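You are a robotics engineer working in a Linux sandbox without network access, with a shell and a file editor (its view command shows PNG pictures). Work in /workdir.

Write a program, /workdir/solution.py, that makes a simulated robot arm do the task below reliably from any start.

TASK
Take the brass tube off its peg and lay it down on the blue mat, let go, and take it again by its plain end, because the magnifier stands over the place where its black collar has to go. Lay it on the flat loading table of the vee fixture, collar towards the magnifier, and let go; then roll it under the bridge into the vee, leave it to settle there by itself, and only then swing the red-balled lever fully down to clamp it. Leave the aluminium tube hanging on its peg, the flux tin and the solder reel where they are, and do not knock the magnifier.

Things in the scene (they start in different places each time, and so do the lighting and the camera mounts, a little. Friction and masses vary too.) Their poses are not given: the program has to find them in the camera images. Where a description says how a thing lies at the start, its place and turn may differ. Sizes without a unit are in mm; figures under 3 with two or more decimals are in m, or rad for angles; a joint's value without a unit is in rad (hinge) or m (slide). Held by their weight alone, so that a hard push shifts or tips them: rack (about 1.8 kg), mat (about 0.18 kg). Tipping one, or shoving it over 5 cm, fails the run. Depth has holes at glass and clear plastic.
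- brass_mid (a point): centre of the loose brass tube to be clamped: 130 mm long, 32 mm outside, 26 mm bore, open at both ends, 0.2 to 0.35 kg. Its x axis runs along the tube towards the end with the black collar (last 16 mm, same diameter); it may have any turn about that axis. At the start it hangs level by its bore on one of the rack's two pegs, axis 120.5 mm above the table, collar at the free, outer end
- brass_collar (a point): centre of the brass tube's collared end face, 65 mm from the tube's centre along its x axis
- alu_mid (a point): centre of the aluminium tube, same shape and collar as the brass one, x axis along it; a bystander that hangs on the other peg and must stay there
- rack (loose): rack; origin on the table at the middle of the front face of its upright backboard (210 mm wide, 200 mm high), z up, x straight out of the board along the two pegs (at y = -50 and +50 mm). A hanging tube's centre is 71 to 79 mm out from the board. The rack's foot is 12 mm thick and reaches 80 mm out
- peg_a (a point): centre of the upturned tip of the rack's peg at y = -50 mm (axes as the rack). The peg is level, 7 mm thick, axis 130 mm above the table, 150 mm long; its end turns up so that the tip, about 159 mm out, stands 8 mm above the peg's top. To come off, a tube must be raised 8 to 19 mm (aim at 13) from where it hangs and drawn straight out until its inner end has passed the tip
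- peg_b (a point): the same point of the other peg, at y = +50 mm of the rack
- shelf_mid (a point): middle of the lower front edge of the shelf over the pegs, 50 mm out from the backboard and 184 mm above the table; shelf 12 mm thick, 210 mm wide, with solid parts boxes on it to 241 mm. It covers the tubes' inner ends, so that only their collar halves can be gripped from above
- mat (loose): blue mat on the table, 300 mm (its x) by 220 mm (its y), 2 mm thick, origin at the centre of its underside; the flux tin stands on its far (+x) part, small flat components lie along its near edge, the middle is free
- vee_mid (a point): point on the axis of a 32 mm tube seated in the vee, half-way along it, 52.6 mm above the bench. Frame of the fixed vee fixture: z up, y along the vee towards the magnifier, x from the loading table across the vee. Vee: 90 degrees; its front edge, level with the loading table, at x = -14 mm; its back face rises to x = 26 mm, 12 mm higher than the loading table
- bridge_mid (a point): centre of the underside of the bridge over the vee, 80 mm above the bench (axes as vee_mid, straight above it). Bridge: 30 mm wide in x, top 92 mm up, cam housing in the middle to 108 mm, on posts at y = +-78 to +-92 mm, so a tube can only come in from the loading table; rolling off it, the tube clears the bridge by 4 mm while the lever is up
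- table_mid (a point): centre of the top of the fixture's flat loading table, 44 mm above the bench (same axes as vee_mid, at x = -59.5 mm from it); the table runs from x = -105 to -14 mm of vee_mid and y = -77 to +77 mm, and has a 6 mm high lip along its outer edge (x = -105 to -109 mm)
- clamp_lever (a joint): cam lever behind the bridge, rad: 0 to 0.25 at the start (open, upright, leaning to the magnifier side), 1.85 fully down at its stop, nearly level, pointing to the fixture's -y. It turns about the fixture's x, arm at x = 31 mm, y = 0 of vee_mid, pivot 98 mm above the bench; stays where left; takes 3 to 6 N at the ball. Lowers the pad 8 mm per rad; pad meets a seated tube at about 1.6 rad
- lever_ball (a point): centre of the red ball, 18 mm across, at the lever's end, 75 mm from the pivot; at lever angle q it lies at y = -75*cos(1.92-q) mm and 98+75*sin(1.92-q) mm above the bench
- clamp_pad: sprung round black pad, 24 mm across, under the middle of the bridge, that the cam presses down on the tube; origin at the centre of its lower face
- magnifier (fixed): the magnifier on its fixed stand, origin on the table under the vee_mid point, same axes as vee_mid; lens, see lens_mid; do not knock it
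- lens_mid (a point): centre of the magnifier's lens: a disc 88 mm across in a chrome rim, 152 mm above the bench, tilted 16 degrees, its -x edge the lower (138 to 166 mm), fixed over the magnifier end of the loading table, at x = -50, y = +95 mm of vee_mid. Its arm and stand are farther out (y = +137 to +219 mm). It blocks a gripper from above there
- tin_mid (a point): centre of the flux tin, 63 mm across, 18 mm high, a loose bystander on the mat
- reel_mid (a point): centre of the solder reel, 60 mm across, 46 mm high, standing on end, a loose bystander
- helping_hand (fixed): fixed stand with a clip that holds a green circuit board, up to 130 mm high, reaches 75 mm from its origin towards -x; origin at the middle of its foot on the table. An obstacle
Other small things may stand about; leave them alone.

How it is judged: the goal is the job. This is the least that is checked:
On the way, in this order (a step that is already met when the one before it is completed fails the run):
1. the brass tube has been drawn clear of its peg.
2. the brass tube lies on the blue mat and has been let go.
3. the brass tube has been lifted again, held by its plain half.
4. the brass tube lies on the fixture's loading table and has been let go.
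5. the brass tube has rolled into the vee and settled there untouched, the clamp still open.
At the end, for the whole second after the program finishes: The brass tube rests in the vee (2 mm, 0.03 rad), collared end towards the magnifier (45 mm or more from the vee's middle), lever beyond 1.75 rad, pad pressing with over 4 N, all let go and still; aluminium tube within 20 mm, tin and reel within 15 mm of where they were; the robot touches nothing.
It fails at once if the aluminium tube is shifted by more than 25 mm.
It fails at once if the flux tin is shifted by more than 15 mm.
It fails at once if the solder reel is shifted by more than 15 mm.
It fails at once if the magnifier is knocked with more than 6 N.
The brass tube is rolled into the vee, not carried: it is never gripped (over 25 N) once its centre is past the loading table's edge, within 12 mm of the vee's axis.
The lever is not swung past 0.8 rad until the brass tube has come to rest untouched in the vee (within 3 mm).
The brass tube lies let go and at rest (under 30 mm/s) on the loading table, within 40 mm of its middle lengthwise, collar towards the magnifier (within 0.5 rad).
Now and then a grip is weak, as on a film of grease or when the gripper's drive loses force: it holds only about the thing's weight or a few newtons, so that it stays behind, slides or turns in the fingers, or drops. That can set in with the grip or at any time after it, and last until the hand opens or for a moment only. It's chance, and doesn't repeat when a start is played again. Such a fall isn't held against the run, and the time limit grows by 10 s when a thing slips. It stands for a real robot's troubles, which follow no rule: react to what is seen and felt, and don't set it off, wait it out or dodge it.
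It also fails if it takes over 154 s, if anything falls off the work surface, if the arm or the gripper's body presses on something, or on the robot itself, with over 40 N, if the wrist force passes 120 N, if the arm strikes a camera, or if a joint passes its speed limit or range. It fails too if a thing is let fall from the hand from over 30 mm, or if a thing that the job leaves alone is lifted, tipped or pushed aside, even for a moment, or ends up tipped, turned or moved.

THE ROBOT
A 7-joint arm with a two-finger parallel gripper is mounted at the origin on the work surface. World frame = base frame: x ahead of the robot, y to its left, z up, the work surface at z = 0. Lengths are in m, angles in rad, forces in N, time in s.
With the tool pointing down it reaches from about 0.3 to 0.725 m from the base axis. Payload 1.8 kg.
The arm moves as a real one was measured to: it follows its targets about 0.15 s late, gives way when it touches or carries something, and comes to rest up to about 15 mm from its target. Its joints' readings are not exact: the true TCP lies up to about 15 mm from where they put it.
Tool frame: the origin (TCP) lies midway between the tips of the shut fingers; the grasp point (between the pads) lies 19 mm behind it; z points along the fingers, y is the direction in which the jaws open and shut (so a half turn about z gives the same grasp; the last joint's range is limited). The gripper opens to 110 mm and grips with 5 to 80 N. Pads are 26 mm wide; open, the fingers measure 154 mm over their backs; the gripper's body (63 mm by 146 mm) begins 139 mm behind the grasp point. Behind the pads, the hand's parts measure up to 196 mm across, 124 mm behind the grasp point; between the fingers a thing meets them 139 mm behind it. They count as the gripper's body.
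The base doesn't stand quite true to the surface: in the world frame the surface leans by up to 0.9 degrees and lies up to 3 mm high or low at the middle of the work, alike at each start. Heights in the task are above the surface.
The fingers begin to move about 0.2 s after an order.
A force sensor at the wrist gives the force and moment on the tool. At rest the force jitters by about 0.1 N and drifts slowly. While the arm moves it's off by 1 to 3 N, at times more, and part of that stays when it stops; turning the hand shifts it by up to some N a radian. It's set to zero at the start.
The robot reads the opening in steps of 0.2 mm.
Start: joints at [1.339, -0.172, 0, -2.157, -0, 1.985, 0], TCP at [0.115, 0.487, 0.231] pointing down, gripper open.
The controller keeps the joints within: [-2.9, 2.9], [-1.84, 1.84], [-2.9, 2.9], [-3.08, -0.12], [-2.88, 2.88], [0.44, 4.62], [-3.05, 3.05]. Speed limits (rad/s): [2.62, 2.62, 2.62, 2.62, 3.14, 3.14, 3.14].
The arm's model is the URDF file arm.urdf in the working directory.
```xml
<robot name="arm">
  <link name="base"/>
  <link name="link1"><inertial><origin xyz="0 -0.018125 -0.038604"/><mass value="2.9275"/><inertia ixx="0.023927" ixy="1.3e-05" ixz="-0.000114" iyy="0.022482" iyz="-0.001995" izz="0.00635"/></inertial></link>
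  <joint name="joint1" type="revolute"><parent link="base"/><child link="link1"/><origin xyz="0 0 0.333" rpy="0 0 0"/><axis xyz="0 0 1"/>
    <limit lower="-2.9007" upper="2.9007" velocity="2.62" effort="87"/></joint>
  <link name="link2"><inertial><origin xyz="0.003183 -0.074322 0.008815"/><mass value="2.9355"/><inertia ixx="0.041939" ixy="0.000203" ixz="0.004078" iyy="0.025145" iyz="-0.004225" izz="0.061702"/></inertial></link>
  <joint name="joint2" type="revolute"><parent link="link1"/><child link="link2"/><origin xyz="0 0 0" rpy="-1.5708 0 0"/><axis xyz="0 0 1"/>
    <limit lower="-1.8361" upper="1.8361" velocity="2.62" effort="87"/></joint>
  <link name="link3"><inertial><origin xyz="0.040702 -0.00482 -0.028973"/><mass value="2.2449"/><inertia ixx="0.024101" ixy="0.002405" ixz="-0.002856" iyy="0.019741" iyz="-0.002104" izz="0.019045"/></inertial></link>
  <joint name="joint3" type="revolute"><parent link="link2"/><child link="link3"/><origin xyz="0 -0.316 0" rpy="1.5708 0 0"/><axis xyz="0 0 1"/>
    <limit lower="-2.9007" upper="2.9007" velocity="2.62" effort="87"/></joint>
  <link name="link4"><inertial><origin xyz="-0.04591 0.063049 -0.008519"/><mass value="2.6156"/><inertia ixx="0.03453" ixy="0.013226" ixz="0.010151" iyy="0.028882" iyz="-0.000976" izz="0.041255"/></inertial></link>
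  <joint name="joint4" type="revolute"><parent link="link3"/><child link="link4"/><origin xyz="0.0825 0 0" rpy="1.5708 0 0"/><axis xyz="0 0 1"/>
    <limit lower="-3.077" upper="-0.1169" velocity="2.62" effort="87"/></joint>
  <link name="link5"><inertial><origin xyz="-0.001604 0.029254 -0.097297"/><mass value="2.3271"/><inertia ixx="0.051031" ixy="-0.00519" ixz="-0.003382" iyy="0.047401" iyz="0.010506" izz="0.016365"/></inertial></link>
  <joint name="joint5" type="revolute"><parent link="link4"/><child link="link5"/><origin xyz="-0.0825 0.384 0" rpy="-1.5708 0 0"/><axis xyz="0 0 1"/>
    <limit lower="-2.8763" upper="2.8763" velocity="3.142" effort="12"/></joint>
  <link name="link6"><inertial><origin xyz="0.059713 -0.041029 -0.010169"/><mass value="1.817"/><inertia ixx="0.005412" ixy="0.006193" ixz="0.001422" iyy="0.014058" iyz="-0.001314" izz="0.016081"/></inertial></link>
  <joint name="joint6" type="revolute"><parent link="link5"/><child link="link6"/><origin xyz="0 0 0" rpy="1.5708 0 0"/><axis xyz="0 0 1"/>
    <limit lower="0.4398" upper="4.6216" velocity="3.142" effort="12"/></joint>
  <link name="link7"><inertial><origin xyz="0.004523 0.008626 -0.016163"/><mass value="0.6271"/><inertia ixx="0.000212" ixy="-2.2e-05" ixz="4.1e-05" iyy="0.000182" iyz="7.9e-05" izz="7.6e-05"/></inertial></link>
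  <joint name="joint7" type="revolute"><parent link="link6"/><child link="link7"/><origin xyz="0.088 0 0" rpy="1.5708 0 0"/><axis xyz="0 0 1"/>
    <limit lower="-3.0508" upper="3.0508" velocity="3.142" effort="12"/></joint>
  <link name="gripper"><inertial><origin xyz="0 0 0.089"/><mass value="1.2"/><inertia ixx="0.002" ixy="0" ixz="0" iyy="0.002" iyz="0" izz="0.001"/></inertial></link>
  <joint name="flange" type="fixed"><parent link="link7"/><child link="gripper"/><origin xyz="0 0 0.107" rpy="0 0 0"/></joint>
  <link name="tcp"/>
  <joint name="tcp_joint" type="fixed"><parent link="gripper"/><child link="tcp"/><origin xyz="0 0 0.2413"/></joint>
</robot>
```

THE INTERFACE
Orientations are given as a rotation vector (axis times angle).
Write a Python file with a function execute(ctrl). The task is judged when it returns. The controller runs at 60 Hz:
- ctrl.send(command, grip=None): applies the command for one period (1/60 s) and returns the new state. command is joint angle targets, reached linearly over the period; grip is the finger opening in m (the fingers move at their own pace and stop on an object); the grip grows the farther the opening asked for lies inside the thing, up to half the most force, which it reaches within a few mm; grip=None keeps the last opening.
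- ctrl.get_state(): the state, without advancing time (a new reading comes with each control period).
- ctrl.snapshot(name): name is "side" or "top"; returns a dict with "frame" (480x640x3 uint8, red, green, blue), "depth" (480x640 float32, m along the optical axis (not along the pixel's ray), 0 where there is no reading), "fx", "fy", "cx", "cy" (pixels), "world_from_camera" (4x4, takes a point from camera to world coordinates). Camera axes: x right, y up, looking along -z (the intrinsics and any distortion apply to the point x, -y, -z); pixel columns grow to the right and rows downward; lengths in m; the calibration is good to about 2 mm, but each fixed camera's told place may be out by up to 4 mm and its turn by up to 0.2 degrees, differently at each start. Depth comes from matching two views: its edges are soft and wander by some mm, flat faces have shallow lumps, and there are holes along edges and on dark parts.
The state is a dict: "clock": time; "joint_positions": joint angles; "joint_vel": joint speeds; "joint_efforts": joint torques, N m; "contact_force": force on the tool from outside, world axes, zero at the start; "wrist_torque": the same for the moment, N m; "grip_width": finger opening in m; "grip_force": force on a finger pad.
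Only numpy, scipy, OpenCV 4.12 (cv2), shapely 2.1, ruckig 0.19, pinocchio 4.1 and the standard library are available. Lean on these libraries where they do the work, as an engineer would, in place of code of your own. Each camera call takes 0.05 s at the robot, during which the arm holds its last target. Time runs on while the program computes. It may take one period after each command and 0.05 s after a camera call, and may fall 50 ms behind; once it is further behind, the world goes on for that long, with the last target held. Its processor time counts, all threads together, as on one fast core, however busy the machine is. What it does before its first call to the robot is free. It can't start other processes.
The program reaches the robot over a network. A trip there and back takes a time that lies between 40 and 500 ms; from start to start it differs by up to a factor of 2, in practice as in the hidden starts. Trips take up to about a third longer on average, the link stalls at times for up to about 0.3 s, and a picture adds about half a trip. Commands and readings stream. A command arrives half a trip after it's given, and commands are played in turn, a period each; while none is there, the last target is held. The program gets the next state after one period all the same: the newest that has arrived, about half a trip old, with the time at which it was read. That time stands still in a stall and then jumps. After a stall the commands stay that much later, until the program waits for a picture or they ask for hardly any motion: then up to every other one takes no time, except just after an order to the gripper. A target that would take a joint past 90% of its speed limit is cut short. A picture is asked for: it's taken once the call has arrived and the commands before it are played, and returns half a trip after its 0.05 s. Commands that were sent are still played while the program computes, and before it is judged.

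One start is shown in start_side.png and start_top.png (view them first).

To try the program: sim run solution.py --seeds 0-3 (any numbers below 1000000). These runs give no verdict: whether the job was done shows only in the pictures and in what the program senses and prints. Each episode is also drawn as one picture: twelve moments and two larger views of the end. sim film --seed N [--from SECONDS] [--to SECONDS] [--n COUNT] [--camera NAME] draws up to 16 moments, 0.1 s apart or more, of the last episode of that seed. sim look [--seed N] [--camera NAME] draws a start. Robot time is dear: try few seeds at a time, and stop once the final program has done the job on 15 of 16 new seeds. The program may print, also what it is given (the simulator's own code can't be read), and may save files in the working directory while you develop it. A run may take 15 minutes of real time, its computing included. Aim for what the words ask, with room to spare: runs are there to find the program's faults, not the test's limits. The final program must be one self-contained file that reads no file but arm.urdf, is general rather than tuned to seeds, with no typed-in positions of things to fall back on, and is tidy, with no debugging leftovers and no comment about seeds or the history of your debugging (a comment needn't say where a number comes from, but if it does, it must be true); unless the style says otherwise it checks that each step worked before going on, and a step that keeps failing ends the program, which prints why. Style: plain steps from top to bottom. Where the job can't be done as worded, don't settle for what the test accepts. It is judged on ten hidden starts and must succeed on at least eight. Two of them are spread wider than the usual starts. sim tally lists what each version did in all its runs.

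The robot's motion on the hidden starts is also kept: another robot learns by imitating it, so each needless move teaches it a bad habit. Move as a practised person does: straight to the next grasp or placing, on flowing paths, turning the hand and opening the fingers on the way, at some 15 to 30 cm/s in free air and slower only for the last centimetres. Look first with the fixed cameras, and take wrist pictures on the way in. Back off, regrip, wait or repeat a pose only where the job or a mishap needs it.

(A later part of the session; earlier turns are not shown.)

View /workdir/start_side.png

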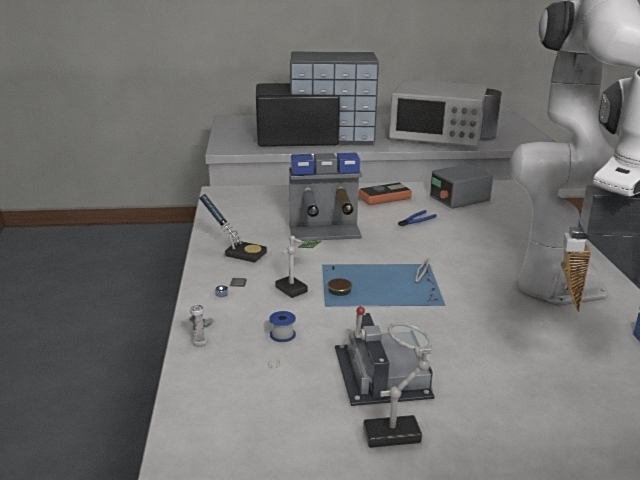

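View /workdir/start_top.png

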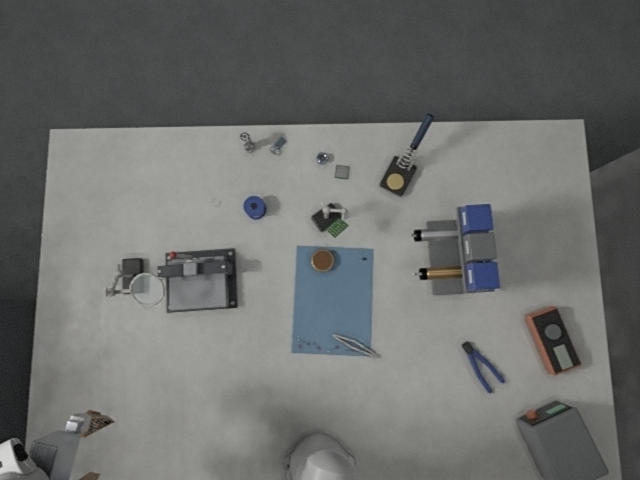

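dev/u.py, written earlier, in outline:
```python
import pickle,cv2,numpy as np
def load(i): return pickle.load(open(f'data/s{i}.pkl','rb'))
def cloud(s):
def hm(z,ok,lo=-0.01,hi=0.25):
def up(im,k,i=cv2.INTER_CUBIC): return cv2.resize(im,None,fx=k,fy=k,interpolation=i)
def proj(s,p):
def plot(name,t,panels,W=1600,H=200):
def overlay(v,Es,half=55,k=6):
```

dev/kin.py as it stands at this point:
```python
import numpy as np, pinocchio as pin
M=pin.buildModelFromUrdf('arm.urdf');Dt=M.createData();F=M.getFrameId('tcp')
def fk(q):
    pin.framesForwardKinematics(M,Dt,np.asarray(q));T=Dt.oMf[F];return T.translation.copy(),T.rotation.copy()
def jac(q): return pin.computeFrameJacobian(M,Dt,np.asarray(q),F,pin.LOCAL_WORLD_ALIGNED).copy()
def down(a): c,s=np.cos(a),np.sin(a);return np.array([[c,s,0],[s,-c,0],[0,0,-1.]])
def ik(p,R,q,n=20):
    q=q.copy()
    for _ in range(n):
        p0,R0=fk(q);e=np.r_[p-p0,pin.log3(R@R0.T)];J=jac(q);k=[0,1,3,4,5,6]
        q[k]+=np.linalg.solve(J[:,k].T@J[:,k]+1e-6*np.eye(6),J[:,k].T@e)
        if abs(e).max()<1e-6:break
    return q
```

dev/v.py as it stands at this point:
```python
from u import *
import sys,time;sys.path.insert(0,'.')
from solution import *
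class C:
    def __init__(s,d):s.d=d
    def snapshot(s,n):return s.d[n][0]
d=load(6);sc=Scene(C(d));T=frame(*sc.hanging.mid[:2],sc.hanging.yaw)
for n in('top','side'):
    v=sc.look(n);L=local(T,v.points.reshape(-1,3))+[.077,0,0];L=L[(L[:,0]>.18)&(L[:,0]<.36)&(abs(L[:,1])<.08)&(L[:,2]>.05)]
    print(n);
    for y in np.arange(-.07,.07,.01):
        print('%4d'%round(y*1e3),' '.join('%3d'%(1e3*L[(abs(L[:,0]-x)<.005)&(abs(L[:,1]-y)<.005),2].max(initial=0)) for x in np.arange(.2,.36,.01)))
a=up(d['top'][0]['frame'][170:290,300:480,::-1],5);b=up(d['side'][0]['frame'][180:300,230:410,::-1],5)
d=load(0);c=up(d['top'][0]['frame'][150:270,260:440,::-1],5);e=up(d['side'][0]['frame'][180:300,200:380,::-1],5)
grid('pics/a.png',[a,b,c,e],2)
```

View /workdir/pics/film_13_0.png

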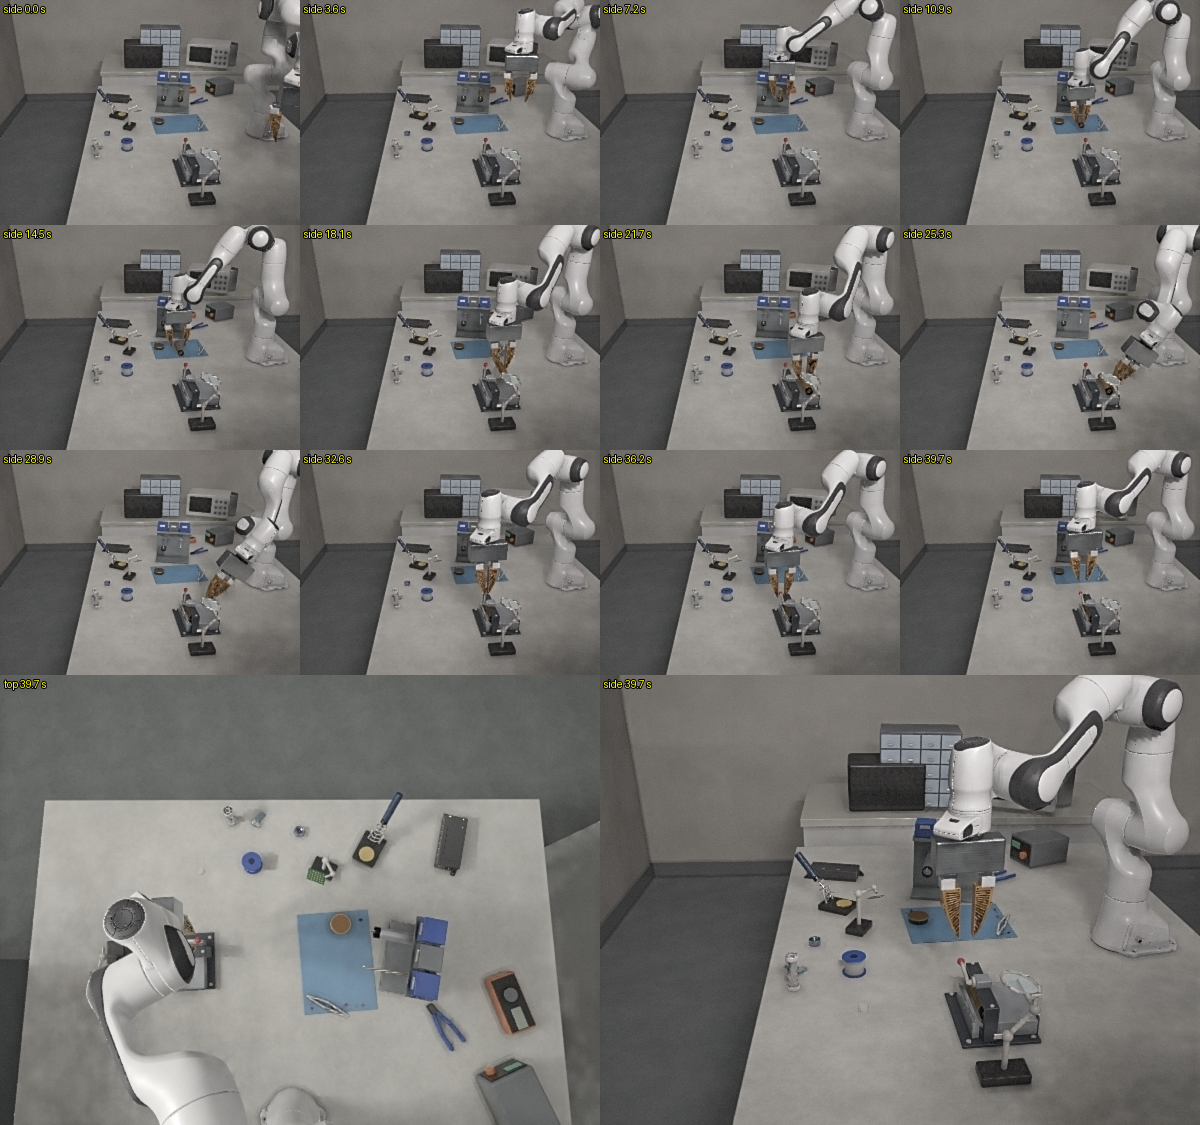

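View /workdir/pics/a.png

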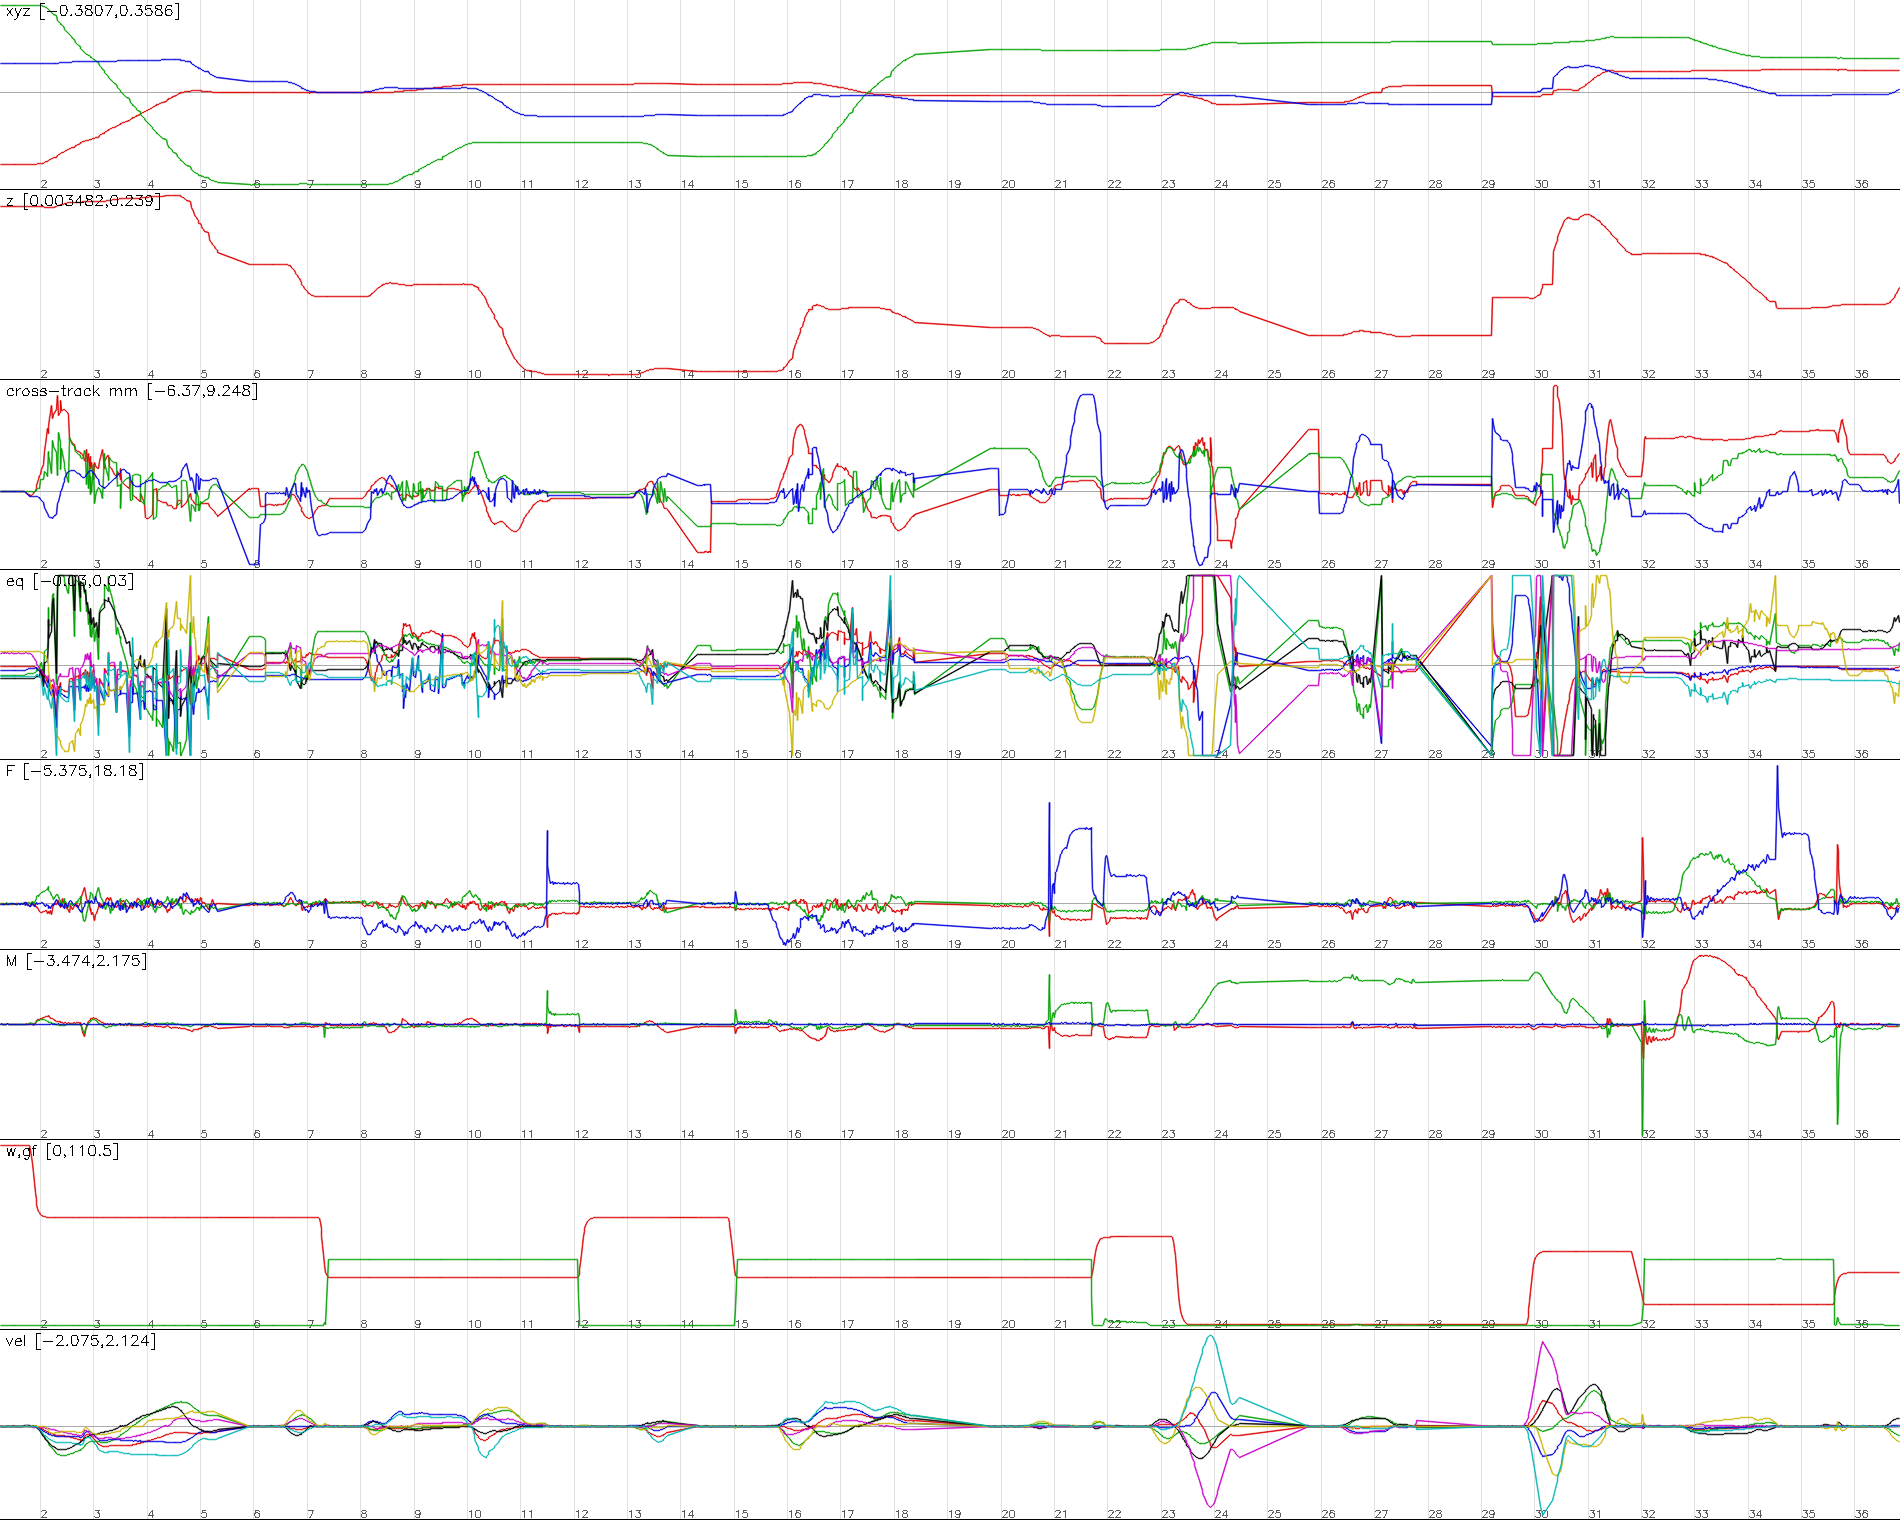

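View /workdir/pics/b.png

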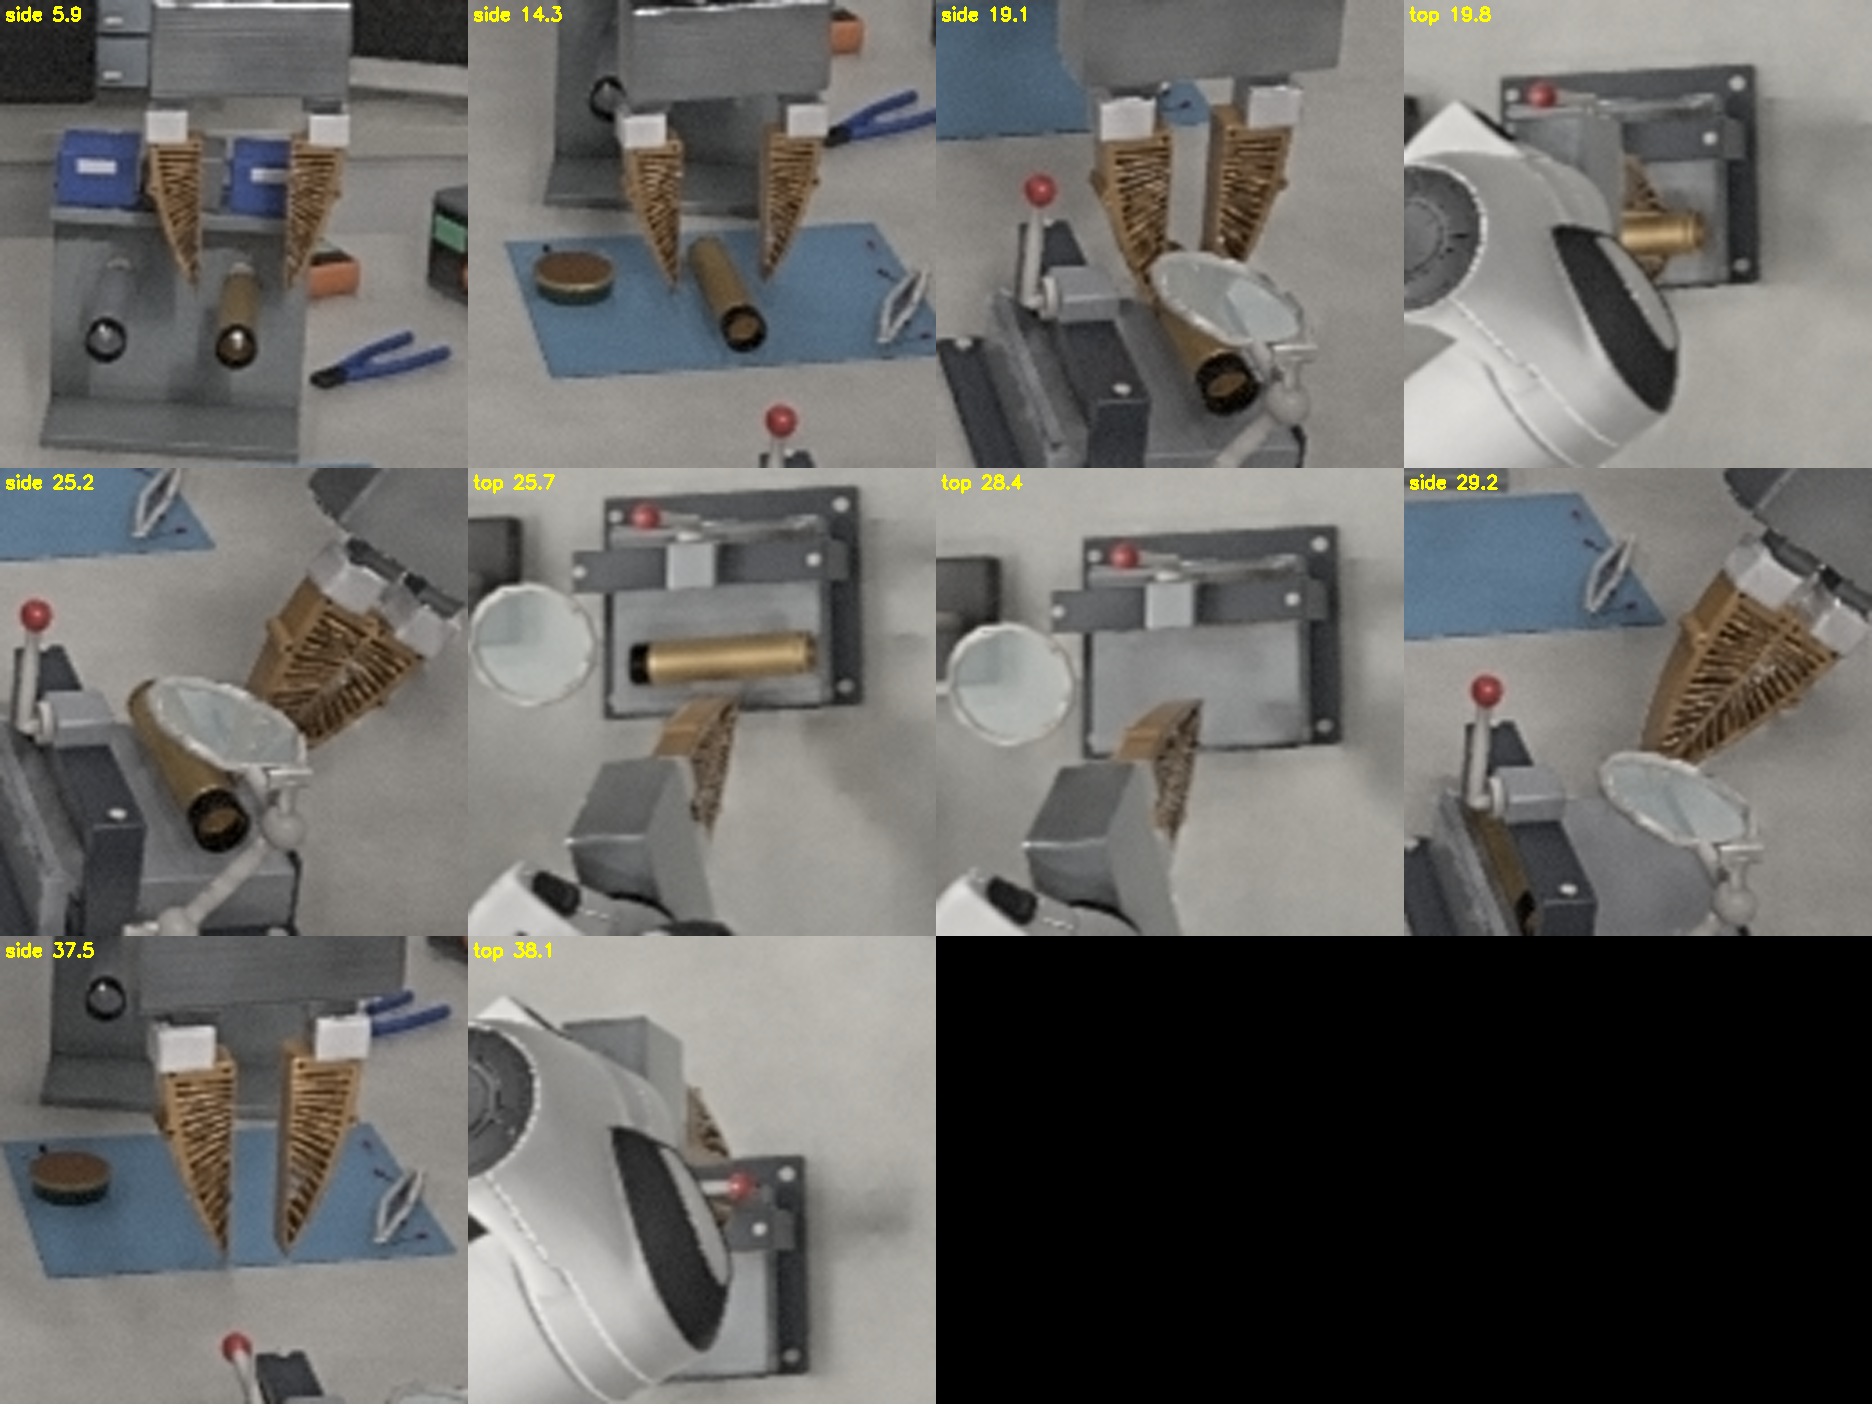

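```bash
cd /workdir; cat > dev/v.py <<'E'
from u import *
from kin import *
from scipy.signal import savgol_filter
G=lambda x:pin.computeGeneralizedGravity(M,Dt,x).copy()
FL=M.getFrameId('gripper')
def K(q):
    J=pin.computeFrameJacobian(M,Dt,q,FL,pin.LOCAL_WORLD_ALIGNED);return J.T@np.diag([750]*3+[15]*3)@J+np.diag([40,30,50,25,35,25,10])
# effort - g - K e at rest
X=[];Y=[]
log,shots,rest=pickle.load(open('data/i.pkl','rb'))
items=[(qc,S[-1]) for qc,S in rest]
for f in('p0','p1'):items+=[(sh['q'],sh['state']) for sh in pickle.load(open(f'data/{f}.pkl','rb'))[1]]
for qc,s in items:
    q=s['joint_positions'];Y.append(s['joint_efforts']-G(q)-K(q)@(qc-q));X.append(q)
print(np.array(Y)[::2])
rows=[]
for L in(log,pickle.load(open('data/p0.pkl','rb'))[0]):
    S={l[2]['clock']:l[2] for l in L};t=np.array(sorted(S));tt=np.arange(t[0],t[-1],1/60)
    I=lambda k:np.array([np.interp(tt,t,c) for c in np.array([S[x][k] for x in t]).T]).T
    q,v,tau=I('joint_positions'),I('joint_vel'),I('joint_efforts');a=savgol_filter(v,7,2,deriv=1,delta=1/60,axis=0)
    gap=np.array([abs(t-x).min() for x in tt])<.03;gap=np.convolve(~gap,np.ones(11),'same')==0
    for i in np.where(gap)[0]:rows.append((v[i],a[i],tau[i]-pin.rnea(M,Dt,q[i],v[i],a[i]),jac(q[i])[2],G(q[i])))
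v,a,r,Jz,g=(np.array(c) for c in zip(*rows))
for j in range(7):
    m=abs(v[:,j])>.02;A=np.c_[np.sign(v[m,j]),v[m,j],a[m,j],np.ones(m.sum()),g[m,j]*(j in(1,3,5))];c=np.linalg.lstsq(A,r[m,j],rcond=None)[0];print(j+1,c,(r[m,j]-A@c).std())
E
python dev/v.py
```

```text
[[ 0.282  -0.2506  0.2976 -0.0197  0.0162 -0.0597 -0.0587]
 [ 0.2999 -0.1775  0.3158 -0.0579  0.0487 -0.0704 -0.0514]
 [ 0.2976 -0.1745  0.3196 -0.0576  0.028  -0.0673 -0.0549]
 [ 0.3053 -0.1521  0.3097 -0.0803  0.0573 -0.0678 -0.0515]
 [ 0.2466 -0.6306  0.2202  0.1057  0.055  -0.0718 -0.0528]
 [ 0.2295 -0.4958  0.2016  0.0543  0.0454 -0.0907 -0.0641]
 [ 0.4006 -0.4046  0.3143 -0.0333  0.0695 -0.1036 -0.0784]
 [ 0.2606  0.0552  0.2267 -0.3184  0.0647 -0.205  -0.0444]
 [ 0.1873  0.0829  0.1969 -0.0706  0.0252 -0.0518 -0.0687]
 [ 0.151  -0.3907  0.1722 -0.1127  0.0375 -0.0984 -0.0658]
 [ 0.2173 -0.1921  0.2656 -0.2055  0.0232 -0.0994 -0.0574]
 [ 0.1857  0.0749  0.1895 -0.0614  0.0168 -0.0504 -0.0582]
 [ 0.156  -0.398   0.1692 -0.1119  0.0415 -0.0829 -0.0531]
 [ 0.2191 -0.1811  0.2582 -0.2005  0.0153 -0.0859 -0.0608]]
1 [ 0.863  -0.5923  0.1242  0.1787  0.    ] 0.1995554195736765
2 [ 1.211  -0.1632  0.2372 -0.4465  0.0481] 0.20389492842677862
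3 [0.6137 0.9448 0.134  0.2542 0.    ] 0.1721757314249992
4 [ 0.9812  0.126   0.0488  5.1317 -0.1658] 0.09952815009874125
5 [ 0.8178 -0.245   0.0025 -0.0847  0.    ] 0.03227495057184018
6 [ 0.9572 -0.2413  0.0429  0.0609  0.0282] 0.07723175677762029
7 [ 0.4994 -0.0379  0.0332 -0.0079  0.    ] 0.02774663166820038
```

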